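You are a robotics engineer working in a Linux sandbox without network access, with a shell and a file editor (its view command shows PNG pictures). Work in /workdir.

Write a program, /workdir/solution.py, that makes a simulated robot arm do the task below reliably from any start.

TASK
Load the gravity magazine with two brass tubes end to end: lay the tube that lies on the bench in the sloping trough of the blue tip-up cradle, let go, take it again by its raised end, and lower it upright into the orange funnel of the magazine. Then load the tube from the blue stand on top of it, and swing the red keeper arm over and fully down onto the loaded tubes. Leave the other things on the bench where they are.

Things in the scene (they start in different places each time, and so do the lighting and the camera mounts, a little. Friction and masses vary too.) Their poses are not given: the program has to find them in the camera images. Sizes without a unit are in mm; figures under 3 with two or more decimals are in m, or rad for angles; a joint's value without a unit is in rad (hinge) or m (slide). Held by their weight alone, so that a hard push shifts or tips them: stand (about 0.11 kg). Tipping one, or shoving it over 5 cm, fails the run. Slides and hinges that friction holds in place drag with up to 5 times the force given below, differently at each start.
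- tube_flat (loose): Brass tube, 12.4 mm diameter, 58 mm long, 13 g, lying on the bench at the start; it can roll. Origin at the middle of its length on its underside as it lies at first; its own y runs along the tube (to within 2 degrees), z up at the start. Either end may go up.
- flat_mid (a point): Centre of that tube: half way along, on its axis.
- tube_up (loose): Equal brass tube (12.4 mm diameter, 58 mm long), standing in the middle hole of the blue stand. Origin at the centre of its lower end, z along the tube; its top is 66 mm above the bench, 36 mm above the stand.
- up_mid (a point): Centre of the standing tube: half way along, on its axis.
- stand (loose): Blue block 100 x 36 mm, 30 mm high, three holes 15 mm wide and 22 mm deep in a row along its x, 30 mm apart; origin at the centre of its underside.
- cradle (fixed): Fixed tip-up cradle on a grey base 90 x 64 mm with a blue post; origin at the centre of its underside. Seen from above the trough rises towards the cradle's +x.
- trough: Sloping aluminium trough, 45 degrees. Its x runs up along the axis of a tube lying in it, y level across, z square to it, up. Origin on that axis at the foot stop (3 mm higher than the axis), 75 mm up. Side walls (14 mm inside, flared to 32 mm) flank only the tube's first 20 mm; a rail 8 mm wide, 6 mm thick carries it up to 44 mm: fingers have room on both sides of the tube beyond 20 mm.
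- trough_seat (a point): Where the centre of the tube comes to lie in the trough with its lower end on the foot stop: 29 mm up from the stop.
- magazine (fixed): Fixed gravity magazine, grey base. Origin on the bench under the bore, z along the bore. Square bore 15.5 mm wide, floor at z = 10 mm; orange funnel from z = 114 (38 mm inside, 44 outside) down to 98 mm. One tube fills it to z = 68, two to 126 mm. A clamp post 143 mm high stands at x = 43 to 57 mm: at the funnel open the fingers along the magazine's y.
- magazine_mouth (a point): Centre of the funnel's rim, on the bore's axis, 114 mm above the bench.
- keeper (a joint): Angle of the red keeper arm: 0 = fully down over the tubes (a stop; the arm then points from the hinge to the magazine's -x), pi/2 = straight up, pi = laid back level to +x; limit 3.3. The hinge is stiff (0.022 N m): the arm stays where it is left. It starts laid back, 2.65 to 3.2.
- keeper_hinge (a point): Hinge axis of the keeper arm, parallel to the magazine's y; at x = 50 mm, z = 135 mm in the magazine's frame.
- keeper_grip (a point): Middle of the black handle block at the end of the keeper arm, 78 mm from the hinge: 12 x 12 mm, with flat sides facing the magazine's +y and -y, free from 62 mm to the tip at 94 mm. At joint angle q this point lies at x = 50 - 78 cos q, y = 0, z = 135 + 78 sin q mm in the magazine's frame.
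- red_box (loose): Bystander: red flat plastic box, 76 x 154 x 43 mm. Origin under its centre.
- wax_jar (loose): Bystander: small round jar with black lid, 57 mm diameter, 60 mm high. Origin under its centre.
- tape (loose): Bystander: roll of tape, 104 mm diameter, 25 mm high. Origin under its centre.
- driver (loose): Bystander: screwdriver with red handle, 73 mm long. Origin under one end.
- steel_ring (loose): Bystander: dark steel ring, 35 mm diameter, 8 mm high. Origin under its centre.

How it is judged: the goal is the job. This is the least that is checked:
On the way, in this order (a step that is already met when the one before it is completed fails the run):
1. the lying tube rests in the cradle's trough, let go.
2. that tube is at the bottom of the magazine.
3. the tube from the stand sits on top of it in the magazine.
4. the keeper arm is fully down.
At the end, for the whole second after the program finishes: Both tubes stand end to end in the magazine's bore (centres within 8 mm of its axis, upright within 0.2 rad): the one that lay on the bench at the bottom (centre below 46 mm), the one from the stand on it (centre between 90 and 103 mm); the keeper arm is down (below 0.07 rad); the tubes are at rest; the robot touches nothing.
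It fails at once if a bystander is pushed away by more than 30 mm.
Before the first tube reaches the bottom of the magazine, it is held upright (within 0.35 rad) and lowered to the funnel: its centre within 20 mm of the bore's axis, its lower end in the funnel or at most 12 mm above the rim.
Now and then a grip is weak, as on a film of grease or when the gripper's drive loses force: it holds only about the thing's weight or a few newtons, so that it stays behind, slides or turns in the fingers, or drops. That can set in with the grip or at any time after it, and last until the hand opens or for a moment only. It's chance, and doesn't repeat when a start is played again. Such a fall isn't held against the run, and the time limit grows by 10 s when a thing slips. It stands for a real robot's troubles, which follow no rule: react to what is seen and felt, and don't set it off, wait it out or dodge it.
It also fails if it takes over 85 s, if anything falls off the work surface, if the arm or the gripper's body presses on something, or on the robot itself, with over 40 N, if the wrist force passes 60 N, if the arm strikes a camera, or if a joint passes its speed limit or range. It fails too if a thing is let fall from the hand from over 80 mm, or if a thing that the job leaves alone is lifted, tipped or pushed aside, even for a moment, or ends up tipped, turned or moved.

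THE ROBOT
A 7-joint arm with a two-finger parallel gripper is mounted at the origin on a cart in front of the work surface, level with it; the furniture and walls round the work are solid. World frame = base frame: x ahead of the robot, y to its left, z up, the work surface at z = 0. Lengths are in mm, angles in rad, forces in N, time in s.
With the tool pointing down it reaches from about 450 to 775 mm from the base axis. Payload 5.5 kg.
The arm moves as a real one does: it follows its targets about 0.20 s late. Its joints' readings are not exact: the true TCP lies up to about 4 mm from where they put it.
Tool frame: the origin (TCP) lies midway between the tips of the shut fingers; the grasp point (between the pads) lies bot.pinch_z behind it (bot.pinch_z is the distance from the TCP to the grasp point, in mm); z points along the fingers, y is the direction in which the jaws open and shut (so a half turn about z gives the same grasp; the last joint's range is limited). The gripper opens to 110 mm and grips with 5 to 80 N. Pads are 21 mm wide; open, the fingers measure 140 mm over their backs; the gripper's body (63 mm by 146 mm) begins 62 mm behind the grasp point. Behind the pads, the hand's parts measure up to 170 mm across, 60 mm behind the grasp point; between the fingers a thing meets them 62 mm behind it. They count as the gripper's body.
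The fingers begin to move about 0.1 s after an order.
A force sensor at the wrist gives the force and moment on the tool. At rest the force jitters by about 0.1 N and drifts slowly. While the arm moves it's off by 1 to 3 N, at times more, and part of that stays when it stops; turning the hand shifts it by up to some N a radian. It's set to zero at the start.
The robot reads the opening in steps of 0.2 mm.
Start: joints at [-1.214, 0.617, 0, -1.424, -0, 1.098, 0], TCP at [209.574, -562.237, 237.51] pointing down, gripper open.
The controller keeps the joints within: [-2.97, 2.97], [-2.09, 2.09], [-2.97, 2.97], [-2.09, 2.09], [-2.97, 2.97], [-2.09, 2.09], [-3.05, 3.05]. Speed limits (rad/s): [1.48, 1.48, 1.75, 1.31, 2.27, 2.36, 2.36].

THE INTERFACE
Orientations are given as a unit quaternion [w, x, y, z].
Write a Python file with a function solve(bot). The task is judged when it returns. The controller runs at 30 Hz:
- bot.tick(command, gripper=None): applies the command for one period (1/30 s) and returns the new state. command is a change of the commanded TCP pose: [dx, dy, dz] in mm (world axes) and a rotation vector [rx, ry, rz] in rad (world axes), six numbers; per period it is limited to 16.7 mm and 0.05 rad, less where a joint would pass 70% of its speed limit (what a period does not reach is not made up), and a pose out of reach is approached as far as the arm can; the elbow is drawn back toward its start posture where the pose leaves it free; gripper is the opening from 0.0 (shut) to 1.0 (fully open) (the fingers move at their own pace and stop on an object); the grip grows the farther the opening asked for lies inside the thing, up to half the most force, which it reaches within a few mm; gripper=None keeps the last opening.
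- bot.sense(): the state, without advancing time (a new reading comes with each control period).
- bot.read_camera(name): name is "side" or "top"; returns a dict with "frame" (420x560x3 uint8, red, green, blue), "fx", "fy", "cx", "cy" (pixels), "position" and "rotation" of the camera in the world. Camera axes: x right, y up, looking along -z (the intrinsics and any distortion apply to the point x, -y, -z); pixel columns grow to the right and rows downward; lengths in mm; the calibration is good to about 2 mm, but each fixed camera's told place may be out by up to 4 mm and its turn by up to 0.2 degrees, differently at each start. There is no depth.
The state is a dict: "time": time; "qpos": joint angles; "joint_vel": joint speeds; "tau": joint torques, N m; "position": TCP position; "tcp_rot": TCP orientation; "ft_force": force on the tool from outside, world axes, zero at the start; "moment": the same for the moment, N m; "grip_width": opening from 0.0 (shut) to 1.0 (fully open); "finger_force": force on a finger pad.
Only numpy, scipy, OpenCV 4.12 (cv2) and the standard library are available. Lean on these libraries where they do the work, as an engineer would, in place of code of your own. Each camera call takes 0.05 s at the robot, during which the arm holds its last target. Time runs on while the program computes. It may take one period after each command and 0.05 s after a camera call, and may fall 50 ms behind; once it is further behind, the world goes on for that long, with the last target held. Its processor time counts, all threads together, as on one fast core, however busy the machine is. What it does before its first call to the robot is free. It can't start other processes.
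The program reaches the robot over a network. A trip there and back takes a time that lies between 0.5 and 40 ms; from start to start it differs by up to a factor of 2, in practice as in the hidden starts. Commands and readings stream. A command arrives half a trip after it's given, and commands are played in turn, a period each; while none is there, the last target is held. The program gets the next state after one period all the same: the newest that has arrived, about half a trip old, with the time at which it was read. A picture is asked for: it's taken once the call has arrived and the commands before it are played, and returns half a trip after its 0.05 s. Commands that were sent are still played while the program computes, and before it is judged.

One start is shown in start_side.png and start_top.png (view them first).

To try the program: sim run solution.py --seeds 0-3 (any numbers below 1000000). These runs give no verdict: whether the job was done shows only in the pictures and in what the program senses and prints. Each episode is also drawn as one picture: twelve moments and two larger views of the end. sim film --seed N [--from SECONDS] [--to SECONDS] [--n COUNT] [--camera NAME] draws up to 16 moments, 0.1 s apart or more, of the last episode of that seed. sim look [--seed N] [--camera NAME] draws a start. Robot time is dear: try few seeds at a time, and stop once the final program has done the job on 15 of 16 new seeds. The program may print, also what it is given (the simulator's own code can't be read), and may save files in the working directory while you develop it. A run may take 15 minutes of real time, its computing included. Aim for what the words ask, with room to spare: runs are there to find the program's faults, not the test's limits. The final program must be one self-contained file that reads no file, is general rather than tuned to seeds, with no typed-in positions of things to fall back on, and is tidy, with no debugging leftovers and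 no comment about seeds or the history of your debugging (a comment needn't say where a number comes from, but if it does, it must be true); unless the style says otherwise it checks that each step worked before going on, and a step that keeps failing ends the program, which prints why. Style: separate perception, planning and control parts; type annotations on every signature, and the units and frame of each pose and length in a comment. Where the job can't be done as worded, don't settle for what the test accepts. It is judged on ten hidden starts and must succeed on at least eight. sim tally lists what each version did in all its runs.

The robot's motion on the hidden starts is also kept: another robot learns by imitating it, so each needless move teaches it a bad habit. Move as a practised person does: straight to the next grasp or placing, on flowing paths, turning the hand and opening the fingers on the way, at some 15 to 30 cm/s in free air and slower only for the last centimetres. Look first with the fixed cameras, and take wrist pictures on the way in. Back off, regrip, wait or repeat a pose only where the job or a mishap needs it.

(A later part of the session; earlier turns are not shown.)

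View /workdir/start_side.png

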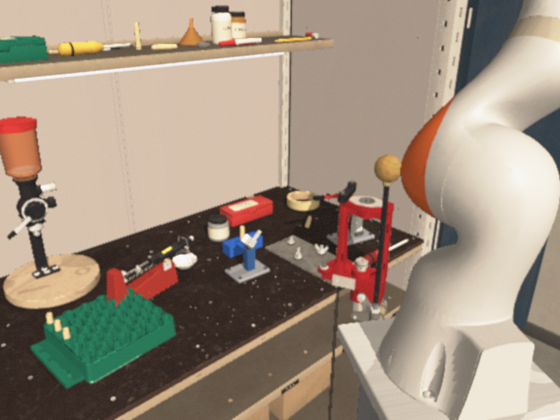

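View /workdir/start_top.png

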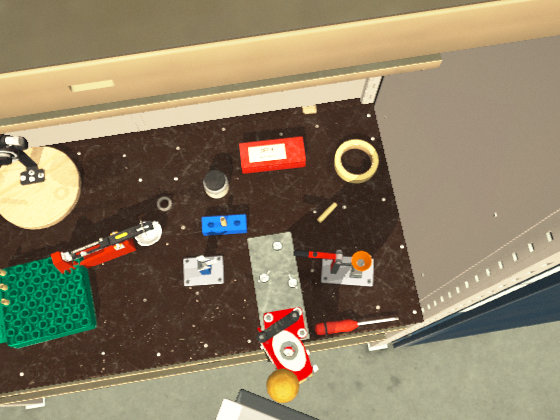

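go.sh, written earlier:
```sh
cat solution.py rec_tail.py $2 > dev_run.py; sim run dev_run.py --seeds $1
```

```bash
cd /workdir && wc -l solution.py && sed -n 1,520p solution.py
```

```bash
cd /workdir && sed -n 521,1100p solution.py
```

```bash
cd /workdir && cat go.sh tt.sh mk.py ed.py rec_tail.py; sim tally | tail -40
```

```text
1239 solution.py
"""Load two brass tubes into the gravity magazine and swing the keeper down on them.

The file has four parts: perception, planning, control and the job itself.

Lengths are in mm, angles in rad, forces in N and times in s.
"World" is the robot's base frame as the top camera sees it; the arm's readings and the side
camera are brought into line with that while the job runs.
The hand frame has its origin at the TCP, z from the fingertips back to the wrist, y along the
jaws' travel. A hand pose is [x, y, z, yaw, pitch, roll]: the TCP in the world and the hand frame's
Z-Y-X Euler angles. With pitch 0 the fingers point down; a positive pitch leans the wrist towards
the heading `yaw`.
"""
from __future__ import annotations

from dataclasses import dataclass, replace
from itertools import product
from typing import Any, Callable, Sequence

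import cv2
import numpy as np
from scipy.ndimage import map_coordinates
from scipy.optimize import least_squares, minimize
from scipy.signal import lfilter
from scipy.spatial.transform import Rotation

Array = np.ndarray
Span = tuple[float, float]  # low and high limit along one axis, mm
Box = tuple[Array, Sequence[Span]]  # pose (world) of a frame, and a box's extent in that frame

UP = np.array([0.0, 0.0, 1.0])
RATE = 30.0  # control periods per second

# Sizes of the things, mm, each in its own frame.
TUBE_LENGTH, TUBE_RADIUS = 58.0, 6.2
STAND = ((-50.0, 50.0), (-18.0, 18.0), (0.0, 30.0))
STAND_HOLE_FLOOR = 8.0
CRADLE_BASE = ((-45.0, 45.0), (-32.0, 32.0), (0.0, 6.0))
TROUGH_FOOT_HEIGHT, TROUGH_SLOPE = 75.0, np.pi / 4  # the foot is over the cradle's origin
MAGAZINE_BASE = ((-40.5, 76.0), (-31.0, 31.0), (0.0, 8.0))
BORE_FLOOR, FUNNEL_THROAT, FUNNEL_RIM, FUNNEL_RADIUS = 10.0, 98.0, 114.0, 22.0
HINGE = np.array([50.0, 0.0, 135.0])  # magazine frame
KEEPER_ARM = ((6.0, 62.0), (-6.0, 6.0), (-4.0, 4.0))  # x from the hinge along the arm
KEEPER_HANDLE = ((62.0, 94.0), (-6.0, 6.0), (-6.0, 6.0))

# The hand, mm, hand frame.
HAND_HOUSING = ((-25.0, 25.0), (-73.0, 73.0), (74.5, 146.5))
PAD_HALF_WIDTH, PAD_CENTRE, FINGER_THICKNESS, FULL_OPENING = 10.5, 12.5, 15.0, 110.0
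WRIST_BALLS = ((170.0, 45.0), (205.0, 55.0), (245.0, 70.0), (284.0, 86.0))  # (z, radius)


class Failure(Exception):
    """The job cannot go on."""


class Mishap(Exception):
    """A step went wrong, but can be tried again after a new look."""


# ------------------------------------------------------------------------------------------------
# Geometry
# ------------------------------------------------------------------------------------------------

def wrap(angle: float) -> float:
    """The same angle within +-pi."""
    return (angle + np.pi) % (2 * np.pi) - np.pi


def direction(yaw: float | Array, slope: float | Array = 0.0) -> Array:
    """World unit vector(s) with heading `yaw`, rising by `slope`."""
    parts = np.cos(yaw) * np.cos(slope), np.sin(yaw) * np.cos(slope), np.sin(slope)
    return np.stack(np.broadcast_arrays(*parts), axis=-1)


def make_pose(position: Array, yaw: float, pitch: float = 0.0) -> Array:
    """Pose of a frame at `position` (mm, world)."""
    return np.r_[position, yaw, pitch, 0.0]


def shifted(pose: Array, shift: Array) -> Array:
    """`pose` moved by `shift` (mm, world)."""
    return np.r_[pose[:3] + shift, pose[3:]]


def rotation(pose: Array) -> Rotation:
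    """Orientation(s) in the world of one pose or a stack of poses."""
    return Rotation.from_euler("ZYX", pose[..., 3:])


def to_world(pose: Array, points: Array) -> Array:
    """World positions (mm) of `points` given in the frame `pose`."""
    return pose[:3] + rotation(pose).apply(points)


def corners(spans: Sequence[Span]) -> Array:
    """The eight corners (mm) of a box, in the box's own frame."""
    return np.array(list(product(*spans)))


def is_over(box: Box, point: Array) -> bool:
    """Whether a world point (mm) is over the footprint of a level box."""
    local = rotation(box[0]).inv().apply(point - box[0][:3])
    return all(low < value < high for value, (low, high) in zip(local[:2], box[1]))


def cylinder(centre: Array, axis: Array, length: float, radius: float) -> Array:
    """Points round both rims of a cylinder (mm, world)."""
    across = np.linalg.svd(axis[None])[2][1:]
    turn = np.linspace(0.0, 2 * np.pi, 16, endpoint=False)
    ring = centre + radius * np.c_[np.cos(turn), np.sin(turn)] @ across
    return np.vstack([ring - axis * length / 2, ring + axis * length / 2])


def finger_box(side: float, opening: float) -> tuple[Span, Span, Span]:
    """The finger on the hand's +y or -y `side`, at `opening` (mm, hand frame)."""
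    inner, outer = side * opening / 2, side * (opening / 2 + FINGER_THICKNESS)
    return ((-PAD_HALF_WIDTH, PAD_HALF_WIDTH), (min(inner, outer), max(inner, outer)),
            (0.0, HAND_HOUSING[2][0]))


@dataclass(frozen=True)
class Tube:
    """Where a tube is."""
    foot: Array  # centre of its lower end (either end if it lies level), mm, world
    yaw: float  # heading and slope of its axis from the foot, world
    slope: float

    @property
    def axis(self) -> Array:
        return direction(self.yaw, self.slope)

    @property
    def normal(self) -> Array:
        return direction(self.yaw, self.slope + np.pi / 2)

    @property
    def centre(self) -> Array:
        return self.foot + self.axis * TUBE_LENGTH / 2


@dataclass(frozen=True)
class Hold:
    """How a tube sits between the pads."""
    along: float  # TCP's distance from the tube's foot along the axis, mm
    above: float  # TCP's distance from the axis along the tube's normal, mm
    angle: float  # the hand's pitch when the tube is level

    @staticmethod
    def between(pose: Array, tube: Tube) -> Hold:
        """The hold of a hand at `pose` (world) on `tube`."""
        arm = pose[:3] - tube.foot
        return Hold(arm @ tube.axis, arm @ tube.normal, pose[4] + tube.slope)

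    def hand_pose(self, tube: Tube) -> Array:
        """The hand pose (world) that brings the held tube to `tube`."""
        tcp = tube.foot + self.along * tube.axis + self.above * tube.normal
        return make_pose(tcp, tube.yaw, self.angle - tube.slope)

    def tube(self, pose: Array) -> Tube:
        """The held tube when the hand is at `pose` (world)."""
        tube = Tube(pose[:3], pose[3], self.angle - pose[4])
        return replace(tube, foot=pose[:3] - self.along * tube.axis - self.above * tube.normal)


@dataclass
class Scene:
    """Poses (mm, rad, world) of the things on the bench."""
    stand: Array
    cradle: Array
    magazine: Array
    keeper_angle: float
    bystanders: list[Box]
    stand_loaded: bool = True

    def seated_tube(self, gap: float = 0.0) -> Tube:
        """A tube in the trough, `gap` mm up from the foot stop."""
        foot = self.cradle[:3] + TROUGH_FOOT_HEIGHT * UP
        return Tube(foot + gap * direction(self.cradle[3], TROUGH_SLOPE), self.cradle[3], TROUGH_SLOPE)

    def standing_tube(self, yaw: float = 0.0) -> Tube:
        """The tube in the stand, for a hand with heading `yaw`."""
        return Tube(self.stand[:3] + STAND_HOLE_FLOOR * UP, yaw, np.pi / 2)

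    def bore_tube(self, height: float) -> Tube:
        """An upright tube on the bore's axis, its foot `height` mm above the bench."""
        return Tube(self.magazine[:3] + height * UP, wrap(self.magazine[3] - np.pi), np.pi / 2)


def keeper_frame(magazine: Array, angle: float) -> Array:
    """Pose (world) of the frame at the hinge whose x runs along the keeper arm."""
    return make_pose(to_world(magazine, HINGE), magazine[3] + np.pi, -angle)


# ------------------------------------------------------------------------------------------------
# Perception
# ------------------------------------------------------------------------------------------------

class View:
    """A picture with its camera model and the colour measures that tell the things apart."""

    def __init__(self, shots: Sequence[dict[str, Any]], shift: Array) -> None:
        """Average `shots` of one camera; `shift` (pixels) corrects its principal point."""
        shot = shots[0]
        self.axes = Rotation.from_quat(shot["rotation"], scalar_first=True).as_matrix() * [1, -1, -1]
        self.position = np.asarray(shot["position"], float)  # mm, world
        self.focal = np.array([shot["fx"], shot["fy"]])
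        self.centre = np.array([shot["cx"], shot["cy"]]) + shift
        self.r, self.g, self.b = cv2.split(sum(s["frame"].astype(np.float32) for s in shots) / len(shots))

    def project(self, points: Array) -> Array:
        """Pixels (column, row) of world points (mm)."""
        local = (points - self.position) @ self.axes
        return local[..., :2] / local[..., 2:] * self.focal + self.centre

    def on_level(self, pixels: Array, height: float) -> Array:
        """World points (mm) at `height` that are seen at `pixels`."""
        rays = np.c_[(pixels - self.centre) / self.focal, np.ones(len(pixels))] @ self.axes.T
        return self.position + rays * (height - self.position[2]) / rays[:, 2:]

    def silhouette(self, solids: Sequence[Array]) -> Array:
        """Mask of the pixels covered by convex solids, each given by its corners (mm, world)."""
        mask = np.zeros(self.r.shape, np.uint8)
        for solid in solids:
            hull = cv2.convexHull(np.round(self.project(solid) * 16).astype(np.int32))
            cv2.fillConvexPoly(mask, hull, 1, shift=4)
        return mask

    def brass(self) -> Array:
        """Yellowness, closed over the white highlight that runs along a tube."""
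        yellow = cv2.GaussianBlur(np.minimum(self.r, self.g) - self.b, (3, 3), 0.5)
        closed = cv2.morphologyEx(yellow, cv2.MORPH_CLOSE, np.ones((5, 5), np.uint8))
        return np.where(self.g > 225, closed, yellow)

    def brass_share(self) -> Array:
        """Yellowness relative to brightness, the same in light and shade."""
        return 150 * self.brass() / np.clip(self.g + 20, 115, 200)

    def grey(self) -> Array:
        """Brightness of grey things, on a log scale so that shadows count for little."""
        return 60 * np.log(np.minimum(self.r, self.b) + 30)

    def blue(self) -> Array:
        return 200 * (self.b - self.r) / (self.b + self.r + 60)

    def red(self) -> Array:
        return 200 * (self.r - self.g) / (self.r + self.g + 60)

    def orange(self) -> Array:
        return self.r - self.b


def sample(image: Array, pixels: Array) -> Array:
    """Values of `image` at fractional `pixels` (column, row)."""
    return map_coordinates(image, [pixels[..., 1], pixels[..., 0]], order=1, mode="nearest")


@dataclass
class Outline:
    """A convex solid whose outline is to be found where `image` falls off."""
    view: View
    image: Array
    solid: Callable[[Array], Array]  # parameters -> corners, mm, world
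    hidden: Array | None = None  # mask of the pixels where the outline cannot be seen

    def match(self, params: Array, reach: float) -> Callable[[Array], Array]:
        """Find edges within `reach` pixels of the outline; return their misfit (pixels) as a function."""
        pixels = self.view.project(self.solid(params))
        hull = cv2.convexHull(pixels.astype(np.float32), returnPoints=False)[:, 0]
        sides = pixels[np.roll(hull, -1)] - pixels[hull]
        lengths = np.linalg.norm(sides, axis=1)
        stations = np.arange(0.5, lengths.sum())
        k = np.searchsorted(np.cumsum(lengths), stations)
        first, second = hull[k], np.roll(hull, -1)[k]
        share = (1 - (np.cumsum(lengths)[k] - stations) / lengths[k])[:, None]
        normals = sides[k, ::-1] * [1, -1] / lengths[k, None]
        points = pixels[first] * (1 - share) + pixels[second] * share

        steps = np.arange(-reach, reach + 0.01, 0.25)
        probes = points[:, None] + steps[:, None] * normals[:, None]
        fall = (sample(self.image, probes - 0.6 * normals[:, None])
                - sample(self.image, probes + 0.6 * normals[:, None]))
        steepest = fall.max(axis=1)
        weights = np.maximum(fall - 0.6 * steepest[:, None], 1e-9)
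        edges = points + normals * (weights @ steps / weights.sum(axis=1))[:, None]
        usable = steepest > 8
        if self.hidden is not None:
            usable &= sample(self.hidden.astype(np.float32), points) == 0

        def misfit(trial: Array) -> Array:
            moved = self.view.project(self.solid(trial))
            return np.sum((moved[first] * (1 - share) + moved[second] * share - edges) * normals, axis=1)[usable]
        return misfit


def fit_outlines(outlines: Sequence[Outline], guess: Sequence[float],
                 reaches: Sequence[float] = (4.0, 2.0, 1.5)) -> tuple[Array, int]:
    """Fit the solids' common parameters to the pictures; also count the edge pixels that agree."""
    params, agreeing = np.array(guess, float), 0
    for reach in reaches:
        misfits = [outline.match(params, reach) for outline in outlines]
        if sum(len(misfit(params)) for misfit in misfits) < 10:
            return params, 0
        fit = least_squares(lambda p: np.concatenate([misfit(p) for misfit in misfits]), params,
                            loss="soft_l1" if reach > 2 else "cauchy", f_scale=reach / 3, max_nfev=15)
        params, agreeing = fit.x, int(np.sum(np.abs(fit.fun) < 0.7))
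    return params, agreeing


def find_patches(top: View, mask: Array, height: float, length: float, width: float,
                 tolerance: float) -> list[Array]:
    """Poses (world) under the patches of `mask` that measure `length` x `width` mm at `height`.

    The best match comes first; each pose's x runs along the patch.
    """
    found = []
    for contour in cv2.findContours(mask.astype(np.uint8), cv2.RETR_EXTERNAL, cv2.CHAIN_APPROX_SIMPLE)[0]:
        if cv2.contourArea(contour) < 30:
            continue
        (x, y), (a, b), turn = cv2.minAreaRect(top.on_level(contour[:, 0], height)[:, :2].astype(np.float32))
        error = np.hypot(max(a, b) - length, min(a, b) - width)
        if error < tolerance and is_over(BENCH_TOP, np.array([x, y, 0.0])):
            found.append((error, make_pose(np.array([x, y, 0.0]), np.radians(turn if a > b else turn + 90))))
    return [pose for _, pose in sorted(found, key=lambda item: item[0])]


def level_pose(params: Array) -> Array:
    """Pose (world) on the bench from [x, y, yaw]."""
    return make_pose(np.r_[params[:2], 0.0], params[2])


def fit_box(view: View, image: Array, spans: Sequence[Span], guess: Array, name: str) -> Array:
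    """Pose (world) of a box that stands on the bench near the pose `guess`."""
    outline = Outline(view, image, lambda p: to_world(level_pose(p), corners(spans)))
    params, agreeing = fit_outlines([outline], guess[[0, 1, 3]])
    if agreeing < 50:
        raise Failure(f"the {name} does not match its picture")
    return level_pose(params)


def find_stand(top: View) -> Array:
    """Pose (world) of the blue stand."""
    blue = top.blue()
    for guess in find_patches(top, blue > 25, 22.0, 100.0, 40.0, 20.0):
        return fit_box(top, blue, STAND, guess, "stand")
    raise Failure("the stand is not to be seen")


def find_cradle(top: View) -> Array:
    """Pose (world) of the cradle: a grey plate whose blue post stands towards its +x."""
    blue = top.blue() > 25
    plate = cv2.morphologyEx((top.b > 78).astype(np.uint8), cv2.MORPH_CLOSE, np.ones((3, 3), np.uint8))
    rows, columns = np.nonzero(blue)
    blue_points = top.on_level(np.c_[columns, rows], 35.0)  # half way up the post
    for guess in find_patches(top, cv2.morphologyEx(plate, cv2.MORPH_OPEN, np.ones((5, 5), np.uint8)),
                              6.0, 90.0, 64.0, 20.0):
        post = blue_points[np.linalg.norm(blue_points[:, :2] - guess[:2], axis=1) < 35]
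        if len(post) > 10:
            if (post.mean(axis=0) - guess[:3]) @ direction(guess[3]) < 0:
                guess[3] += np.pi
            guess[3] = wrap(guess[3])
            return fit_box(top, top.grey(), CRADLE_BASE, guess, "cradle")
    raise Failure("the cradle is not to be seen")


def find_magazine(top: View) -> Array:
    """Pose (world) of the magazine: its place from the funnel's rim, its heading from its base."""
    orange = top.orange()
    rims = find_patches(top, (orange > 110) & (top.g - top.b > 50) & (top.b < 0.3 * top.r),
                        FUNNEL_RIM, 42.0, 42.0, 9.0)
    if not rims:
        raise Failure("the funnel is not to be seen")
    rim = Outline(top, orange, lambda p: cylinder(np.r_[p, FUNNEL_RIM], UP, 0.1, FUNNEL_RADIUS))
    bore, _ = fit_outlines([rim], rims[0][:2], (2.0, 1.5))

    # The laid-back keeper shows roughly where the magazine's +x is.
    rows, columns = np.nonzero(top.red() > 95)
    arms = top.on_level(np.c_[columns, rows], HINGE[2] + 5)[:, :2] - bore
    arms = arms[np.abs(np.linalg.norm(arms, axis=1) - 82) < 20]
    if len(arms) < 20:
        raise Failure("the keeper is not to be seen")
    x, y = np.median(arms, axis=0)
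    base = Outline(top, top.grey(), lambda p: to_world(level_pose(p), corners(MAGAZINE_BASE)))
    params, agreeing = fit_outlines([base], [*bore, np.arctan2(y, x)], (3.0, 2.0, 1.5))
    if agreeing < 60:
        raise Failure("the magazine does not match its picture")
    return level_pose(np.r_[bore, params[2]])


def find_keeper(top: View, side: View, magazine: Array) -> float:
    """The keeper's angle."""
    def part(spans: Sequence[Span], angle: float) -> Array:
        return to_world(keeper_frame(magazine, angle), corners(spans))

    red = top.red()
    is_red = np.clip((red - 80) / 20, -1, 1)
    angles = np.arange(0.0, 3.31, 0.1)
    scores = [is_red[top.silhouette([part(KEEPER_ARM, a)]) > top.silhouette([part(KEEPER_HANDLE, a)])].sum()
              for a in angles]
    angle = float(angles[np.argmax(scores)])
    if angle < 2.2:  # further over, the side camera cannot tell it from the press in front of it
        return angle
    outlines = [Outline(view, image, lambda p: part(KEEPER_ARM, p[0]))
                for view, image in ((top, red), (side, side.red()))]
    return float(fit_outlines(outlines, [angle])[0][0])


def find_lying_tube(top: View) -> Tube | None:
    """The tube that lies on the bench, if one is to be seen."""
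    brass = top.brass()
    contrast = cv2.morphologyEx(brass, cv2.MORPH_TOPHAT, np.ones((13, 13), np.uint8))
    outline = Outline(top, brass, lambda p: cylinder(np.r_[p[:2], TUBE_RADIUS], direction(p[2]),
                                                     TUBE_LENGTH, TUBE_RADIUS))
    mask = (contrast > 26) & (brass > 36) & (top.red() < 35)
    for guess in find_patches(top, mask, TUBE_RADIUS, TUBE_LENGTH, 2 * TUBE_RADIUS, 10.0):
        params, agreeing = fit_outlines([outline], guess[[0, 1, 3]], (2.0, 1.5))
        if agreeing > 35:
            foot = np.r_[params[:2], TUBE_RADIUS] - direction(params[2]) * TUBE_LENGTH / 2
            return Tube(foot, params[2], 0.0)
    return None


def find_bystanders(top: View) -> list[Box]:
    """Bounds of the red box and the tape, which stand near the tube."""
    boxes = find_patches(top, top.red() > 70, 35.0, 154.0, 80.0, 25.0)
    rolls = find_patches(top, top.brass() > 45, 20.0, 104.0, 104.0, 15.0)
    return ([(pose, ((-79.0, 79.0), (-41.0, 41.0), (0.0, 43.0))) for pose in boxes]
            + [(np.r_[pose[:3], turn, 0.0, 0.0], ((-52.0, 52.0), (-24.0, 24.0), (0.0, 25.0)))
               for pose in rolls for turn in np.arange(4) * np.pi / 4])


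def find_hand_shift(top: View, pose: Array, opening: float) -> Array | None:
    """How far (mm, world, level) the hand's housing is seen from `pose`; None if it is not seen well."""
    back = rotation(pose).apply(UP)
    others = [cylinder(pose[:3] + z * back, back, radius, 0.8 * radius) for z, radius in WRIST_BALLS]
    others += [to_world(pose, corners(finger_box(side, opening)[:2] + ((0.0, 40.0),))) for side in (-1.0, 1.0)]
    housing = to_world(pose, corners(HAND_HOUSING))
    outline = Outline(top, top.grey(), lambda p: housing + np.r_[p, 0.0], top.silhouette(others))
    shift, agreeing = fit_outlines([outline], [0.0, 0.0], (5.0, 3.0, 1.5))
    print("DBG hand shift", shift.round(2), agreeing)
    return np.r_[shift, 0.0] if agreeing > 45 and np.linalg.norm(shift) < 14 else None


def brass_evidence(view: View, before: View, pose: Array | None = None, opening: float = 0.0) -> Array:
    """Per pixel: +1 for brass that was not in the picture `before`, -1 for none, 0 if it cannot tell.

    A hand at `pose` (world) with its fingers `opening` mm apart hides what is behind it.
    """
    brass = view.brass_share()
    usual = np.maximum(before.brass_share(), 10.0)
    evidence = np.clip((brass - np.minimum(usual, 22.0) - 9) / 7, -1, 1)
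    evidence[((usual > 29) | (view.red() > 45)) & (evidence > 0)] = 0
    press = view.silhouette([to_world(BENCH, corners(spans)) for spans in PRESS])
    evidence[cv2.dilate(press * (view.g < 85), np.ones((3, 3), np.uint8)) > 0] = 0
    if pose is not None:
        near = np.sign((view.position - pose[:3]) @ direction(pose[3] + np.pi / 2))
        front = [to_world(pose, corners(part)) for part in (HAND_HOUSING, finger_box(near, opening))]
        evidence[cv2.dilate(view.silhouette(front), np.ones((3, 3), np.uint8)) > 0] = 0
    return cv2.GaussianBlur(evidence, (5, 5), 0.9)


def tube_scores(view: View, evidence: Array, feet: Array, axes: Array) -> Array:
    """Mean evidence along tubes with the given feet (mm, world) and axes."""
    sight = feet - view.position
    cosine = np.abs(np.sum(sight * axes, axis=-1)) / np.linalg.norm(sight, axis=-1)
    overhang = np.minimum(TUBE_RADIUS * cosine / np.sqrt(1.001 - cosine ** 2), 10.0)[..., None]  # of the end faces
    ends = view.project(feet - overhang * axes), view.project(feet + (TUBE_LENGTH + overhang) * axes)
    shares = (np.arange(20)[:, None] + 0.5) / 20
    return sample(evidence, ends[0][..., None, :] * (1 - shares) + ends[1][..., None, :] * shares).mean(axis=-1)


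def find_hold(sightings: Sequence[tuple[View, Array]], pose: Array, expected: Hold) -> Hold:
    """How the tube sits in a hand at `pose` (world): as `expected`, unless it is seen to have slipped."""
    along, above, angle = (grid.ravel() for grid in np.meshgrid(
        expected.along + np.arange(-16, 21, 2.0), np.arange(-12, 13, 2.0),
        expected.angle + np.radians(np.arange(-60, 101, 4.0))))
    axes, normals = direction(pose[3], angle - pose[4]), direction(pose[3], angle - pose[4] + np.pi / 2)
    feet = pose[:3] - along[:, None] * axes - above[:, None] * normals
    scores = sum(tube_scores(view, evidence, feet, axes) for view, evidence in sightings)
    moved = np.linalg.norm(feet - expected.tube(pose).foot, axis=1)  # mm
    turned = np.abs(angle - expected.angle)
    best = np.argmax(scores - 0.001 * moved - 0.05 * turned - 0.005 * np.abs(above - expected.above))
    unchanged = scores[(moved < 4) & (turned < 0.08)].max()
    print("DBG hold", expected, Hold(along[best], above[best], angle[best]), round(scores[best], 2), round(unchanged, 2))
    if scores[best] < max(unchanged + 0.08 * len(sightings), 0.15):
        return expected
    return Hold(along[best], above[best], angle[best])


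class Eyes:
    """The two fixed cameras and what they saw at the start."""

    def __init__(self, bot: Any) -> None:
        self.bot = bot
        self.shifts = {"top": np.zeros(2), "side": np.zeros(2)}  # pixels
        self.first = {name: self.view(name) for name in self.shifts}

    def view(self, name: str) -> View:
        return View([self.bot.read_camera(name)], self.shifts[name])

    def survey(self) -> tuple[Scene, Tube]:
        """The scene and the lying tube at the start; aligns the side camera with the top camera."""
        top, side = self.first["top"], self.first["side"]
        cradle, magazine, tube = find_cradle(top), find_magazine(top), find_lying_tube(top)
        if tube is None:
            raise Failure("the lying tube is not to be seen")
        base = to_world(cradle, corners(CRADLE_BASE))
        outline = Outline(side, side.grey(), lambda p: base + side.axes[:, :2] @ p)
        shift, _ = fit_outlines([outline], [0.0, 0.0], (6.0, 3.0, 1.5))
        self.shifts["side"] = side.project(cradle[:3] + side.axes[:, :2] @ shift) - side.project(cradle[:3])
        side.centre += self.shifts["side"]
        keeper_angle = find_keeper(top, side, magazine)
        return Scene(find_stand(top), cradle, magazine, keeper_angle, find_bystanders(top)), tube

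    def held(self, views: dict[str, View], pose: Array, expected: Hold) -> Hold:
        """How the tube sits in the hand at `pose` (world)."""
        return find_hold([(view, brass_evidence(view, self.first[name], pose, 2 * TUBE_RADIUS))
                          for name, view in views.items()], pose, expected)

    def seated(self, side: View, scene: Scene) -> Tube | None:
        """The tube in the trough, if it is there."""
        tubes = [scene.seated_tube(gap) for gap in np.arange(0.0, 15.0, 2.0)]
```

```text
        scores = tube_scores(side, brass_evidence(side, self.first["side"]),
                             np.array([tube.foot for tube in tubes]), tubes[0].axis)
        print("DBG seated", scores.round(2))
        if scores.max() < 0.0:
            return None
        return tubes[0] if scores[0] > scores.max() - 0.12 else tubes[int(np.argmax(scores))]

    def standing(self, side: View, scene: Scene) -> bool:
        """Whether the stand still holds its tube."""
        upper_part = scene.standing_tube().foot + np.linspace(42.0, 54.0, 5)[:, None] * UP
        pixels = side.project(upper_part) + np.arange(-2, 3)[:, None, None] * [1, 0]
        then, now = (sample(view.brass_share(), pixels).mean(axis=1).max() for view in (self.first["side"], side))
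        print("DBG standing", then, now)
        return bool(now > 0.7 * then)

    def fallen(self, views: dict[str, View], things: Sequence[Array]) -> Tube | None:
        """A tube that has come to lie on the bench or a plate, perhaps half behind `things` (corners, world)."""
        evidence = {name: brass_evidence(view, self.first[name]) for name, view in views.items()}
        for name, view in views.items():
            evidence[name][(view.silhouette(things) > 0) & (evidence[name] < 0)] = 0
        _, _, sizes, middles = cv2.connectedComponentsWithStats((evidence["top"] > 0.5).astype(np.uint8))
        along, across, yaw, lift = (grid.ravel() for grid in np.meshgrid(
            np.arange(-50.0, -7.0, 2.0), np.arange(-4.0, 5.0, 2.0), np.radians(np.arange(0, 180, 5)), (0.0, 4.0, 8.0)))
        best, best_score = None, 0.6
        for middle in middles[1:][sizes[1:, cv2.CC_STAT_AREA] > 15]:
            point = views["top"].on_level(middle[None], TUBE_RADIUS)[0]
            if not is_over(BENCH_TOP, point):
                continue
            feet = (point + along[:, None] * direction(yaw) + across[:, None] * direction(yaw + np.pi / 2)
                    + lift[:, None] * UP)
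            scores = sum(tube_scores(view, evidence[name], feet, direction(yaw)) for name, view in views.items())
            k = np.argmax(scores)
            print("DBG fallen", point, scores[k], feet[k], yaw[k])
            if scores[k] > best_score:
                best, best_score = Tube(np.r_[feet[k, :2], TUBE_RADIUS], yaw[k], 0.0), scores[k]
        return best

    def funnel_empty(self, top: View, scene: Scene) -> bool:
        """Whether the funnel is in plain view with no tube in it; a tube at the bore's bottom does not show."""
        rim = top.silhouette([cylinder(scene.magazine[:3] + FUNNEL_RIM * UP, UP, 0.1, FUNNEL_RADIUS - 4)]) > 0
        orange, brass = np.transpose([
            (np.sum((view.orange() > 110)[rim]),
             np.sum(((view.g - view.b > 28) & (view.red() < 20) & (view.b > 45))[rim]))
            for view in (self.first["top"], top)])
        print("DBG funnel", orange, brass)
        return bool(orange[1] > 0.7 * orange[0] and brass[1] < brass[0] + 5)


# ------------------------------------------------------------------------------------------------
# Planning
# ------------------------------------------------------------------------------------------------

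# The fixed furniture as boxes (mm) in the bench frame: at the robot's base, x into the bench.
BENCH = make_pose(np.zeros(3), np.radians(29.0))
BENCH_TOP = (BENCH, ((300.0, 850.0), (-389.0, 330.0)))  # the part within the job's reach
PRESS = (((200.0, 348.0), (-135.0, -22.0), (0.0, 228.0)),  # frame
         ((185.0, 243.0), (-90.0, -32.0), (0.0, 328.0)))  # lever
FURNITURE = PRESS + (
    ((292.0, 1000.0), (-1200.0, -389.0), (-500.0, 1500.0)),  # side wall and locker
    ((674.0, 900.0), (-389.0, 1000.0), (462.0, 600.0)),  # shelf
    ((200.0, 378.0), (-140.0, -20.0), (0.0, 70.0)),  # foot of the press
    ((508.0, 532.0), (-107.0, -83.0), (0.0, 16.0)),  # bolts of its plate
    ((436.0, 466.0), (-70.0, -40.0), (0.0, 32.0)),
    ((417.0, 447.0), (-131.0, -101.0), (0.0, 32.0)),
    ((520.0, 615.0), (135.0, 400.0), (0.0, 110.0)),  # scale
)
# TCP positions (mm, bench frame) on the way round the wall's corner, close to the base.
ROUND_THE_CORNER = ((145.0, -389.0, 320.0), (189.0, -283.0, 340.0), (295.0, -239.0, 322.0))

TRAVEL, NEAR, APPROACH, CREEP = 280.0, 150.0, 50.0, 10.0  # TCP speeds, mm/s
TURN_RATE = 1.2  # rad/s
BLEND = np.hanning(13)[1:-1] / np.hanning(13).sum()  # rounds a path's corners over 11 periods
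MARGIN = 16.0  # wanted clearance, mm
TIP_HEIGHT = 2.5  # of the fingertips above the bench round a lying tube, mm
OPEN = 34.0  # opening round a tube or the handle, mm
LEAN = np.radians(20.0)  # of the hand at the magazine, away from the wall
ALONG_BENCH = BENCH[3] - 1.4  # heading at which that lean keeps the wrist out from under the shelf
HANDLE_REACH = 82.0  # from the hinge to the pads, which then come down beside the funnel, mm
END_HOLD = Hold(TUBE_LENGTH - 13.0, 0.0, np.pi / 2 - LEAN)  # by the raised end

Leg = tuple[Array, float]  # hand pose (world) to move to, and speed (mm/s)


def leg_times(start: Array, legs: Sequence[Leg]) -> Array:
    """When (s) the start and each leg's end are reached."""
    steps = np.diff([start] + [pose for pose, _ in legs], axis=0)
    travel = np.linalg.norm(steps[:, :3], axis=1) / [speed for _, speed in legs]
    turn = np.linalg.norm(steps[:, 3:], axis=1) / TURN_RATE
    return np.r_[0.0, np.cumsum(np.maximum(travel, turn) + 1e-6)]


def trajectory(start: Array, legs: Sequence[Leg]) -> Array:
    """Hand poses (world), one per period, that flow from `start` through the legs."""
    times = leg_times(start, legs)
    ticks = np.arange(1 - len(BLEND), times[-1] * RATE + len(BLEND)) / RATE
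    poses = np.array([start] + [pose for pose, _ in legs])
    return np.transpose([np.convolve(np.interp(ticks, times, column), BLEND, "valid") for column in poses.T])


def hand_balls(opening: float, hold: Hold | None = None) -> Array:
    """The wrist, the hand and a held tube as balls [x, y, z, radius] (mm, hand frame)."""
    def fill(spans: Sequence[Span], radius: float) -> Array:
        lines = [np.linspace(low + radius, high - radius, int((high - low - 2 * radius) / radius) + 2)
                 for low, high in spans]
        return np.array([(*point, radius) for point in product(*lines)])

    reach = opening / 2 + 30.0  # of the fingers' carriages
    balls = [fill(((-29.0, 29.0), (-76.0, 76.0), (71.0, 149.0)), 13.0),
             fill(((-16.0, 16.0), (-reach, reach), (60.0, 84.0)), 11.0),
             fill(finger_box(1.0, opening), 7.0), fill(finger_box(-1.0, opening), 7.0),
             np.array([(0.0, 0.0, z, radius) for z, radius in WRIST_BALLS])]
    if hold is not None:
        tube = hold.tube(np.zeros(6))
        balls.append(np.array([(*(tube.foot + s * tube.axis), 8.0) for s in np.linspace(3, TUBE_LENGTH - 3, 7)]))
    return np.vstack(balls)


class Planner:
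    """Finds grasps and paths that keep clear of the furniture and the things."""

    def __init__(self, scene: Scene) -> None:
        self.scene = scene

    def tall_things(self) -> list[Box]:
        """The things on the bench, their flat plates apart."""
        scene = self.scene
        trough = make_pose(scene.seated_tube().foot, scene.cradle[3], -TROUGH_SLOPE)
        boxes = scene.bystanders + [
            (scene.stand, STAND),
            (scene.cradle, ((-8.0, 22.0), (-12.0, 12.0), (0.0, 70.0))),  # post
            (trough, ((-4.0, 20.0), (-18.0, 18.0), (-12.0, 15.0))),  # walls
            (trough, ((0.0, 44.0), (-4.0, 4.0), (-12.0, -6.0))),  # rail
            (scene.magazine, ((-22.0, 43.0), (-22.0, 22.0), (0.0, FUNNEL_RIM))),  # bore and funnel
            (scene.magazine, ((43.0, 57.0), (-15.0, 15.0), (0.0, 143.0))),  # clamp post
            (keeper_frame(scene.magazine, scene.keeper_angle), ((0.0, 94.0), (-6.0, 6.0), (-9.0, 9.0)))]
        if scene.stand_loaded:
            boxes.append((scene.stand, ((-7.0, 7.0), (-7.0, 7.0), (0.0, STAND_HOLE_FLOOR + TUBE_LENGTH))))
        return boxes

    def gauge(self, balls: Array, plates: Sequence[Box] = ()) -> Callable[[Array], Array]:
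        """A function from hand poses (world) to the least clearance (mm) of `balls` at each."""
        boxes = [(BENCH, spans) for spans in FURNITURE] + self.tall_things() + list(plates)
        frames, spans = (np.array(column) for column in zip(*boxes))
        axes = rotation(frames).as_matrix()
        middles = np.einsum("bi,bij->bj", frames[:, :3], axes) + spans.mean(axis=2)
        middles, halves = middles.T.astype(np.float32), (np.diff(spans)[..., 0].T / 2).astype(np.float32)
        axes = axes.transpose(2, 0, 1).astype(np.float32)  # box axis, box, world axis

        def clearance(poses: Array) -> Array:
            points = rotation(poses).as_matrix() @ balls[:, :3].T + poses[:, :3, None]
            points = points.transpose(1, 0, 2).reshape(3, -1).astype(np.float32)
            squares = sum(np.maximum(np.abs(axes[k] @ points - middles[k, :, None]) - halves[k, :, None], 0) ** 2
                          for k in range(3))
            return (np.sqrt(squares.min(axis=0)).reshape(len(poses), -1) - balls[:, 3]).min(axis=1)
        return clearance

    def route(self, start: Array, lead: list[Leg], tail: list[Leg], balls: Array) -> list[Leg]:
        """A short, clear way from the `lead` legs, which begin at `start`, to the `tail` legs."""
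        clearance = self.gauge(balls)
        first, last = (lead[-1][0] if lead else start), tail[0][0]
        wanted = min(MARGIN, clearance(np.array([first, last])).min() - 2.0)

        def legs_via(way: Array) -> list[Leg]:
            return lead + [(pose, TRAVEL) for pose in way] + tail

        def lack(way: Array) -> Array:
            """Clearance (mm) that is wanting along the way, which the arm follows with its lag."""
            legs = legs_via(way)
            ticks = leg_times(start, legs) * RATE + len(BLEND) / 2 + 2.5
            followed = start + lfilter([0.28], [1.0, -0.72], trajectory(start, legs) - start, axis=0)
            poses = followed[int(ticks[len(lead)]):int(ticks[len(lead) + len(way) + 1]) + 1:2]
            return np.maximum(wanted - clearance(poses), 0.0)

        def length(way: Array) -> float:
            return np.linalg.norm(np.diff([first, *way, last], axis=0)[:, :3], axis=1).sum()

        def cost(way: Array) -> float:
            return length(way) + 3.0 * np.sum(lack(way) ** 2)

        def detour(shares: Sequence[float], rise: float, pull: float) -> Array:
            shift = rise * UP - pull * direction(BENCH[3])  # up, and out from under the shelf
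            return np.array([shifted(first + share * (last - first), shift) for share in shares])

        ways = [detour(*choice) for choice in product(
            ((0.3,), (0.5,), (0.7,), (0.25, 0.75), (0.0, 0.6), (0.4, 1.0)),
            (0.0, 25.0, 50.0, 80.0, 120.0), (0.0, 40.0, 80.0))]
        best, best_cost = ways[0], np.inf
        for way in sorted(ways, key=length):
            if length(way) >= best_cost:
                break
            if (way_cost := cost(way)) < best_cost:
                best, best_cost = way, way_cost

        if lack(best).max() > 4.0:  # a tight spot: shape the way freely, the hand's turn included
            seed = best if len(best) == 2 else np.array([best[0], (best[0] + last) / 2])
            scale = np.array([40.0, 40.0, 40.0, 0.4, 0.2, 0.0])
            fit = minimize(lambda x: cost(seed + x.reshape(2, 6) * scale), np.zeros(12), method="Nelder-Mead",
                           options={"maxfev": 250, "initial_simplex": np.eye(13, 12), "adaptive": True})
            best = seed + fit.x.reshape(2, 6) * scale
            if wanted - lack(best).max() < min(5.0, wanted - 4.0):
                raise Failure("there is no clear way for the hand")
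        return legs_via(best)

    def bench_grasp(self, tube: Tube) -> tuple[Array, Tube, float]:
        """The best grasp of a lying tube, with the fingers' lowest corner just clear of the bench.

        Returns the hand pose (world), the tube as the pads will have squared it, and the opening (mm).
        """
        options = []
        for flip, pitch, skew, along in product((0.0, np.pi), np.radians((0, 12, 24, 36, 48, -12)),
                                                np.radians((0, 15, -15, 30, -30)), (38.0, 46.0, 31.0)):
            middle = tube.centre + (along - TUBE_LENGTH / 2) * direction(tube.yaw + flip)
            bearing = np.arctan2(middle[1], middle[0])
            yaw = bearing + wrap(tube.yaw + flip + skew - bearing)
            if abs(yaw - bearing) > 2.7:  # range of the last joint
                continue
            above = PAD_HALF_WIDTH * abs(np.sin(pitch)) - TUBE_RADIUS + TIP_HEIGHT
            effort = (abs(yaw - self.scene.cradle[3]) + 2.5 * abs(pitch) + 12.0 * max(pitch - 0.42, 0.0) + 4.0 * abs(skew)
                      + 0.05 * abs(along - 38.0) + 0.5 * pitch * max(along - 38.0, 0.0))
            options.append((effort, make_pose(middle + above * UP, yaw, pitch),
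                            Tube(middle - along * direction(yaw), yaw, 0.0), OPEN + 20.0 * abs(skew)))
        options.sort(key=lambda option: option[0])

        plates = [plate for plate in ((self.scene.cradle, CRADLE_BASE), (self.scene.magazine, MAGAZINE_BASE))
                  if not is_over(plate, tube.centre)]
        gauges = {opening: self.gauge(hand_balls(opening), plates) for opening in {option[3] for option in options}}
        best, best_cost, best_gap = options[0], np.inf, 0.0
        for option in options:
            effort, pose, _, opening = option
            if effort >= best_cost:
                break
            gap = gauges[opening](np.array([shifted(pose, rise * UP) for rise in (0.0, 25.0, 55.0)])).min()
            cost = effort + 0.4 * max(MARGIN + 4.0 - gap, 0.0)
            if cost < best_cost:
                best, best_cost, best_gap = option, cost, gap
        if best_gap < 3.0:
            raise Failure("the tube lies where the hand cannot reach it")
        return best[1:]

    def handle_pose(self, angle: float) -> Array:
        """Hand pose (world) with the pads' centre on the keeper's handle at `angle`."""
        handle = to_world(keeper_frame(self.scene.magazine, angle), np.array([HANDLE_REACH, 0.0, 0.0]))
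        pose = make_pose(handle, wrap(self.scene.magazine[3] - np.pi), -LEAN)
        return shifted(pose, -PAD_CENTRE * rotation(pose).apply(UP))


def corner_legs(start: Array, yaw: float) -> list[Leg]:
    """What is left of the way round the wall's corner from pose `start` (world), turning towards `yaw`."""
    done = rotation(BENCH).inv().apply(start[:3])[1] + 10.0  # mm along the bench
    ahead = [to_world(BENCH, np.array(point)) for point in ROUND_THE_CORNER if point[1] > done]
    yaws = np.linspace(start[3], yaw, len(ahead) + 3)[2:]
    return [(make_pose(point, turn), TRAVEL) for point, turn in zip(ahead, yaws)]


# ------------------------------------------------------------------------------------------------
# Control
# ------------------------------------------------------------------------------------------------
< truncated lines 258-259 >
...0, 1), (0, 1, 0), (0, 0, 1), (0, -1, 0), (0, 0, 1), (0, 1, 0), (0, 0, 1)], float)
LINK_LENGTHS = (360.0, 0.0, 420.0, 0.0, 400.0, 0.0, 284.0)  # from each joint to the next or the TCP, mm
JOINT_SPEEDS = 0.53 * np.array([1.48, 1.48, 1.75, 1.31, 2.27, 2.36, 2.36])  # below where commands are cut
TOOL_TO_HAND = Rotation.from_euler("y", np.pi)
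TOUCH = 4.0  # rise of force that counts as a contact, N


def jacobian(joints: Array) -> Array:
    """TCP velocity (mm/s) and turning rate (rad/s) in the world per unit of each joint's speed."""
    frame, point, points, axes = np.eye(3), np.zeros(3), [], []
    turns = Rotation.from_rotvec(JOINT_AXES * joints[:, None]).as_matrix()
    for axis, turn, length in zip(JOINT_AXES, turns, LINK_LENGTHS):
        points.append(point)
        axes.append(frame @ axis)
        frame = frame @ turn
        point = point + length * frame[:, 2]
    return np.vstack([np.cross(axes, point - np.array(points)).T, np.transpose(axes)])


def twist(start: Array, end: Array) -> Array:
    """Shift (mm) and rotation vector (rad), in world axes, from one pose to another."""
    return np.r_[end[:3] - start[:3], (rotation(end) * rotation(start).inv()).as_rotvec()]


class Arm:
    """Moves the hand through world poses and keeps track of what it feels."""

    def __init__(self, bot: Any) -> None:
        self.bot = bot
        self.state = bot.sense()
        self.offset = np.zeros(3)  # from the TCP's reading to its place in the world, mm
        self.target = np.zeros(6)  # commanded hand pose, world
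        self.target = self.pose
        self.opening = self.jaw_target = FULL_OPENING  # commanded now and finally, mm
        self.idle_force = np.zeros(3)  # the force sensor's slowly changing error, N, world

    @property
    def pose(self) -> Array:
        """Measured hand pose, world."""
        hand = Rotation.from_quat(self.state["tcp_rot"], scalar_first=True) * TOOL_TO_HAND
        yaw, pitch, roll = hand.as_euler("ZYX")
        return np.r_[self.state["position"] + self.offset, self.target[3] + wrap(yaw - self.target[3]), pitch, roll]

    @property
    def width(self) -> float:
        """Measured opening, mm."""
        return self.state["grip_width"] * FULL_OPENING

    @property
    def force(self) -> Array:
        """Force on the hand from outside, N, world."""
        return self.state["ft_force"] - self.idle_force

    def holds_tube(self) -> bool:
        """Whether the closed fingers are kept apart by a tube."""
        return 8.0 < self.width < 16.0

    def pinching(self) -> bool:
        return self.state["finger_force"] > 0.5

    def tare(self) -> None:
        """Take the present force reading for no force."""
        self.idle_force = self.state["ft_force"]

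    def step(self, pose: Array, nudge: Array = np.zeros(3)) -> None:
        """Command `pose` (world) for one period.

        `nudge` (mm, world) is a felt correction of where the world is; it moves the hand as well.
        """
        command = twist(self.target, pose) + np.r_[nudge, np.zeros(3)]
        self.opening += np.clip(self.jaw_target - self.opening, -3.0, 3.0)
        self.state = self.bot.tick(command, self.opening / FULL_OPENING)
        self.target, self.offset = pose.copy(), self.offset - nudge

    def wait(self, seconds: float) -> None:
        for _ in range(round(seconds * RATE)):
            self.step(self.target)

    def settle(self) -> None:
        """Let the arm catch up with its commands."""
        for _ in range(15):
            if np.abs(twist(self.pose, self.target) * [1, 1, 1, 150, 150, 150]).max() < 0.8:
                return
            self.step(self.target)
        self.target = self.pose  # the controller has cut some commands short

    def relocate(self, shift: Array) -> None:
        """Take note that the hand is `shift` (mm, world) from where it was thought to be."""
        self.offset, self.target = self.offset + shift, shifted(self.target, shift)

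    def move(self, legs: Sequence[Leg], stop: Callable[[], bool] = lambda: False,
             give: Callable[[], Array] = lambda: np.zeros(3)) -> bool:
        """Flow through the legs; return True if `stop` ended the move early.

        `give` tells how far (mm, world) to give way in each period.
        """
        poses = trajectory(self.target, legs)
        progress, last = 0.0, len(poses) - 1
        while progress < last:
            k = int(progress)
            rates = np.linalg.pinv(jacobian(self.state["qpos"])) @ twist(poses[k], poses[k + 1]) * RATE
            progress = min(progress + 1 / max(1.0, np.max(np.abs(rates) / JOINT_SPEEDS)), last)
            k = min(int(progress), last - 1)
            pose = poses[k] + (progress - k) * (poses[k + 1] - poses[k])
            self.step(pose, give())
            if stop():
                return True
        return False

    def feel(self, legs: Sequence[Leg], reach: float, touch: float = TOUCH,
             stop: Callable[[], bool] = lambda: False) -> Array | None:
        """Move, but halt at a force over `touch` N in the last `reach` mm; return it (N, world), if any."""
        forces: list[Array] = []

        def felt() -> bool:
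            size = np.linalg.norm(self.force)
            if size < 1.5 or np.linalg.norm(self.pose[:3] - legs[-1][0][:3]) > reach:
                self.idle_force = self.idle_force + 0.15 * self.force  # follow the sensor's drift
            elif size > touch:
                forces.append(self.force)
            return bool(forces) or stop()

        self.tare()
        if not self.move(legs, felt):
            for _ in range(4):  # the arm is still on its way
                self.step(self.target)
                if felt():
                    break
        if not forces:
            return None
        self.step(shifted(self.pose, 0.5 * forces[0] / np.linalg.norm(forces[0])))
        for _ in range(4):
            self.step(self.target)
            forces.append(self.force)
        return max(forces, key=np.linalg.norm)

    def sidestep(self, shift: Array) -> None:
        """Move off a contact by `shift` (mm, world) and wait for its force to fade."""
        self.step(self.target, shift)
        self.wait(0.2)

    def give_way(self, axes: Array) -> Array:
        """A shift (mm, world) that eases the force along the unit vectors `axes` (rows, world)."""
        load = axes @ self.force
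        return np.clip(0.013 * np.sign(load) * np.maximum(np.abs(load) - 2.0, 0.0), -0.4, 0.4) @ axes

    def close(self, opening: float) -> None:
        """Close to `opening` (mm), centring the hand on a thing that cannot give way."""
        jaws = rotation(self.target).apply([[0.0, 1.0, 0.0]])
        self.tare()
        for _ in range(60):
            if self.opening <= opening:
                break
            if abs((jaws @ self.force)[0]) < 6.0:
                pace = np.clip(0.4 * abs(self.opening - 13.0), 0.9, 3.0)  # slowest as the pads arrive
                self.jaw_target = max(opening, self.opening - pace)
            self.step(self.target, self.give_way(jaws))
        self.jaw_target = opening
        for _ in range(4):
            self.step(self.target, self.give_way(jaws))

    def release(self, opening: float = OPEN) -> None:
        """Open to `opening` (mm); returns once the pads are clear of what they held."""
        self.jaw_target = opening
        for _ in range(20):
            self.step(self.target)
            if self.width > 16.0:
                return


# ------------------------------------------------------------------------------------------------
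# The job
# ------------------------------------------------------------------------------------------------

TUBE_GRIP = 6.0  # opening asked for round a tube, mm
HANDLE_GRIP = 11.7  # about 9 N, so that the handle can turn between the pads, mm
ATTEMPTS = 4


class Job:
    """The steps of the task, each with its check."""

    def __init__(self, bot: Any) -> None:
        self.eyes = Eyes(bot)
        self.scene, self.first_tube = self.eyes.survey()
        self.planner = Planner(self.scene)
        self.arm = Arm(bot)
        self.lead: list[Leg] = []  # how the next move has to begin
        self.retries = 0

    def run(self) -> None:
        self.load(1, "bench", self.first_tube)
        self.load(2, "stand", self.scene.standing_tube())
        self.close_keeper()
        self.arm.move(self.lead)
        self.arm.settle()

    # Moving about

    def way_to(self, tail: list[Leg], hold: Hold | None = None) -> list[Leg]:
        """Legs from where the hand is, by the pending departure, through `tail`."""
        lead, self.lead = self.lead, []
        if not lead and not is_over(BENCH_TOP, self.arm.target[:3]):
            lead = corner_legs(self.arm.target, tail[0][0][3])
        balls = hand_balls(2 * TUBE_RADIUS, hold) if hold else hand_balls(self.arm.jaw_target)
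        return self.planner.route(self.arm.target, lead, tail, balls)

    def leave(self, rise: float, speed: float = NEAR) -> None:
        """Have the next move begin by going `rise` mm straight up."""
        self.lead = [(shifted(self.arm.target, rise * UP), speed)]

    def dropped(self) -> bool:
        return not self.arm.holds_tube()

    def carry(self, pose: Array, hold: Hold) -> None:
        """Carry the tube to the hand pose `pose` (world) and come to rest there."""
        if not self.arm.move(self.way_to([(pose, TRAVEL)], hold), self.dropped):
            self.arm.settle()
        if self.dropped():
            raise Mishap("the tube slipped out of the hand")

    def grip_tube(self, rise: float) -> None:
        """Grip the tube between the fingers; it is to be lifted by `rise` mm."""
        self.arm.close(TUBE_GRIP)
        self.leave(rise)
        if self.dropped():
            raise Mishap("the fingers missed the tube")

    def stand_back(self) -> None:
        """Take the arm out of the top camera's view of the bench."""
        self.arm.release()
        points = to_world(BENCH, np.array(ROUND_THE_CORNER[:0:-1]))
        self.arm.move(self.way_to([(make_pose(point, ALONG_BENCH), TRAVEL) for point in points]))
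        self.arm.settle()

    # The tubes

    def load(self, count: int, place: str, tube: Tube) -> None:
        """Bring a tube from `place` into the magazine as its `count`-th."""
        for self.retries in range(ATTEMPTS):
            try:
                if place == "bench":
                    self.lay_in_trough(*self.take_from_bench(tube))
                hold = self.take_from_stand() if place == "stand" else self.take_from_trough()
                while not self.put_in_magazine(hold, count):
                    hold = self.take_from_trough()
                return
            except Mishap as mishap:
                print(f"tube {count}: {mishap}")
                place, tube = self.search(count)
                if place == "magazine":
                    return
        raise Failure(f"tube {count} is not loaded after {ATTEMPTS} attempts")

    def search(self, count: int) -> tuple[str, Tube]:
        """Where the `count`-th tube has got to."""
        over_funnel = np.linalg.norm(self.arm.pose[:2] - self.scene.magazine[:2]) < 50.0
        self.arm.release()
        for stood_back in (False, True):
            if stood_back:
                self.stand_back()
            side = self.eyes.view("side")
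            if count == 2 and self.eyes.standing(side, self.scene):
                self.scene.stand_loaded = True
                return "stand", self.scene.standing_tube()
            if tube := self.eyes.seated(side, self.scene):
                return "trough", tube
        things = [to_world(pose, corners(spans)) for pose, spans in self.planner.tall_things()]
        previous = None
        for _ in range(12):
            top = self.eyes.view("top")
            tube = find_lying_tube(top) or self.eyes.fallen({"top": top, "side": self.eyes.view("side")}, things)
            if tube is None and over_funnel and self.eyes.funnel_empty(top, self.scene) == (count == 1):
                return "magazine", self.scene.bore_tube(BORE_FLOOR + (count - 1) * TUBE_LENGTH)
            if tube and previous and np.linalg.norm(tube.centre - previous.centre) < 2.5:  # no longer rolling
                return "bench", tube
            previous = tube
            self.arm.wait(0.3)
        raise Failure(f"tube {count} is not to be seen at rest anywhere")

    def take_from_bench(self, tube: Tube) -> tuple[Hold, Array]:
        """Pick up a lying tube; return the hold and the way (world) the tube's axis lay."""
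        arm = self.arm
        pose, squared, arm.jaw_target = self.planner.bench_grasp(tube)
        hold = Hold.between(pose, squared)
        slow = 12.0 if self.retries else 3.5  # a dropped tube may lie on a plate, mm
        legs = [(shifted(pose, 55 * UP), TRAVEL), (shifted(pose, (slow + 12) * UP), NEAR),
                (shifted(pose, slow * UP), APPROACH)]
        # Leaning pads reach down beside the tube with a corner only, so they go on until they touch.
        further = TIP_HEIGHT + 3.5 if self.retries or pose[4] else 0.0
        legs.append((shifted(pose, -further * UP), 0.6 * CREEP))
        if arm.feel(self.way_to(legs), further + slow + 4) is not None:
            hold = replace(hold, above=hold.above - TIP_HEIGHT + 0.5)
        self.grip_tube(55.0)
        return hold, squared.axis

    def lay_in_trough(self, hold: Hold, lay: Array = np.zeros(3)) -> None:
        """Lay the held tube in the trough and let go.

        `lay` is the world direction in which an error of the hand's place shifted the grasp along the tube.
        """
        arm, seat = self.arm, self.scene.seated_tube(gap=6.0)
        over = replace(seat, foot=seat.foot + 22 * seat.axis + 36 * seat.normal)
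        for _ in range(2):
            hold = replace(hold, angle=min(hold.angle, END_HOLD.angle + 0.1))  # the rest turns as it is laid
            self.carry(hold.hand_pose(over), hold)
            views = {name: self.eyes.view(name) for name in ("top", "side")}
            shift = find_hand_shift(views["top"], arm.pose, arm.width)
            if shift is not None:
                arm.relocate(shift)
                hold, lay = replace(hold, along=hold.along + shift @ lay), np.zeros(3)
            hold, expected = self.eyes.held(views, arm.pose, hold), hold
            if abs(hold.angle - expected.angle) < 0.15:
                break
            print("the tube has turned in the fingers")

        pose = replace(hold, angle=arm.target[4] + TROUGH_SLOPE).hand_pose(seat)
        pose = shifted(pose, 0.5 * seat.normal + max(27.0 - hold.along, 0.0) * seat.axis)  # pads clear of the walls
        across = direction(seat.yaw + np.pi / 2)
        legs = [(shifted(pose, 18 * seat.normal + 3 * seat.axis), NEAR),
                (shifted(pose, 8 * seat.normal), APPROACH), (pose, CREEP)]
        for _ in range(8):
```

```text
cat solution.py rec_tail.py $2 > dev_run.py; sim run dev_run.py --seeds $1 | sed 's/Hold(along=//g;s/above=//g;s/angle=//g' | sed -E 's/([0-9]\.[0-9]{2})[0-9]+/\1/g'
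# usage: tt.sh name seed [opening]
python3 mk.py $1 $3 > tmp_$1.py; cat solution.py rec_tail.py tmp_$1.py > dev_$1.py; sim run dev_$1.py --seeds $2 | sed 's/Hold(along=//g;s/above=//g;s/angle=//g' | sed -E 's/([0-9]\.[0-9]{2})[0-9]+/\1/g'
import sys
# name: (function on the call stack, ticks after it starts, duration, forced opening mm)
S={'stay_bench':('carry',0,0,14,13.5),'drop1':('carry',0,32,10,15),'turn1':('carry',0,14,12,12.385),'turn2':('put_in_magazine',0,12,8,12.385),
'stay_trough':('put_in_magazine',0,0,22,13.5),'drop1b':('put_in_magazine',0,26,10,15),'stay_stand':('put_in_magazine',1,0,22,13.5),'drop2':('put_in_magazine',1,24,10,15),'keeper':('swing_keeper',0,95,25,13.5),'funnel1':('put_in_magazine',0,110,10,15)}
n=sys.argv[1];f,occ,t0,dur,op=S[n]
if len(sys.argv)>2: op=float(sys.argv[2])
print(f'''
_T={{'occ':-1,'in':False,'k':0}}
def _tamper(s,tags,g):
    i={f!r} in tags
    if i and not _T['in']: _T['occ']+=1
    _T['in']=i
    if _T['occ']>={occ}:
        _T['k']+=1
        if _T['k']=={t0}+1: print('TAMPER {n}')
        if {t0}<_T['k']<={t0+dur}: return max(g,{op}/110)
    return g
''')
s=open('solution.py').read()
def rep(a,b):
    global s
    assert s.count(a)==1,a
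    s=s.replace(a,b)
def between(a,b,new):
    global s
    i=s.index(a);j=s.index(b,i);s=s[:i]+new+s[j:]
def done(): open('solution.py','w').write(s)

import pickle as _p, time as _t, builtins as _b
_solve=solve
class _Rec:
    def __init__(s,b): s.b=b;s.log=[];s.pics=[];s.job=None;s.pinch_z=b.pinch_z;s.t=0
    def sense(s): return s.b.sense()
    def tick(s,c,g=None):
        import sys
        f=sys._getframe(1);tags=[]
        while f and len(tags)<6:
            if 'self' in f.f_locals and isinstance(f.f_locals['self'],Job): s.job=f.f_locals['self']
            tags.append(f.f_code.co_name);f=f.f_back
        g=_tamper(s,tags,g)
        st=s.b.tick(c,g);a=s.job.arm;s.t=st['time']
        s.log.append(('<'.join(t for t in tags[1:] if t not in('load','run','solve','_solve')),a.target.copy(),a.offset.copy(),g,st));return st
    def read_camera(s,n):
        c=s.b.read_camera(n);s.pics.append((n,c,s.job and s.job.arm.pose,s.t));return c
def _tamper(s,tags,g): return g
def solve(bot):
    global print
    r=_Rec(bot);print=lambda *a:_b.print(f'[{r.t:.1f}]',*[str(x).replace('np.float64','') for x in a])
    np.set_printoptions(precision=2,suppress=True)
    try:_solve(r)
    finally:
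        n=f'/workdir/data/run_{r.pics[0][1]["position"][0]:.2f}.pkl';_b.print(n)
        _p.dump((r.log,r.pics,r.job and {k:v for k,v in vars(r.job.scene).items()},r.job and r.job.eyes.shifts),open(n,'wb'))
versions 1-2: 9 runs
version 3, cap.py: 20 runs, on seeds 8-27; peak wrist force 0 N, highest fall 0 mm, largest shift of a thing to be left alone 0 mm
version 4, dev_run.py: 2 runs, on seeds 0-1; peak wrist force 46 N, highest fall 45 mm, largest shift of a thing to be left alone 0 mm
version 5, dev_run.py: 1 runs, on seeds 0; peak wrist force 2 N, highest fall 0 mm, largest shift of a thing to be left alone 0 mm
version 6, dev_run.py: 4 runs, on seeds 1-4; peak wrist force 19 N, highest fall 45 mm, largest shift of a thing to be left alone 0 mm
version 7, dev_stay_bench.py: 1 runs, on seeds 5; peak wrist force 21 N, highest fall 37 mm, largest shift of a thing to be left alone 0 mm
version 8, dev_drop1.py: 1 runs, on seeds 6; peak wrist force 3 N, highest fall 131 mm, largest shift of a thing to be left alone 0 mm
version 9, dev_turn1.py: 1 runs, on seeds 7; peak wrist force 17 N, highest fall 36 mm, largest shift of a thing to be left alone 0 mm
version 10, dev_keeper.py: 1 runs, on seeds 8; peak wrist force 21 N, highest fall 51 mm, largest shift of a thing to be left alone 0 mm
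version 11, dev_run.py: 4 runs, on seeds 9-12; peak wrist force 35 N, highest fall 50 mm, largest shift of a thing to be left alone 1 mm
version 12, dev_drop1.py: 1 runs, on seeds 6; peak wrist force 7 N, highest fall 131 mm, largest shift of a thing to be left alone 0 mm
version 13, dev_run.py: 5 runs, on seeds 11,20-23; peak wrist force 23 N, highest fall 53 mm, largest shift of a thing to be left alone 0 mm
version 14, dev_drop1.py: 1 runs, on seeds 6; peak wrist force 20 N, highest fall 126 mm, largest shift of a thing to be left alone 0 mm
The program as it stands hasn't run.
```

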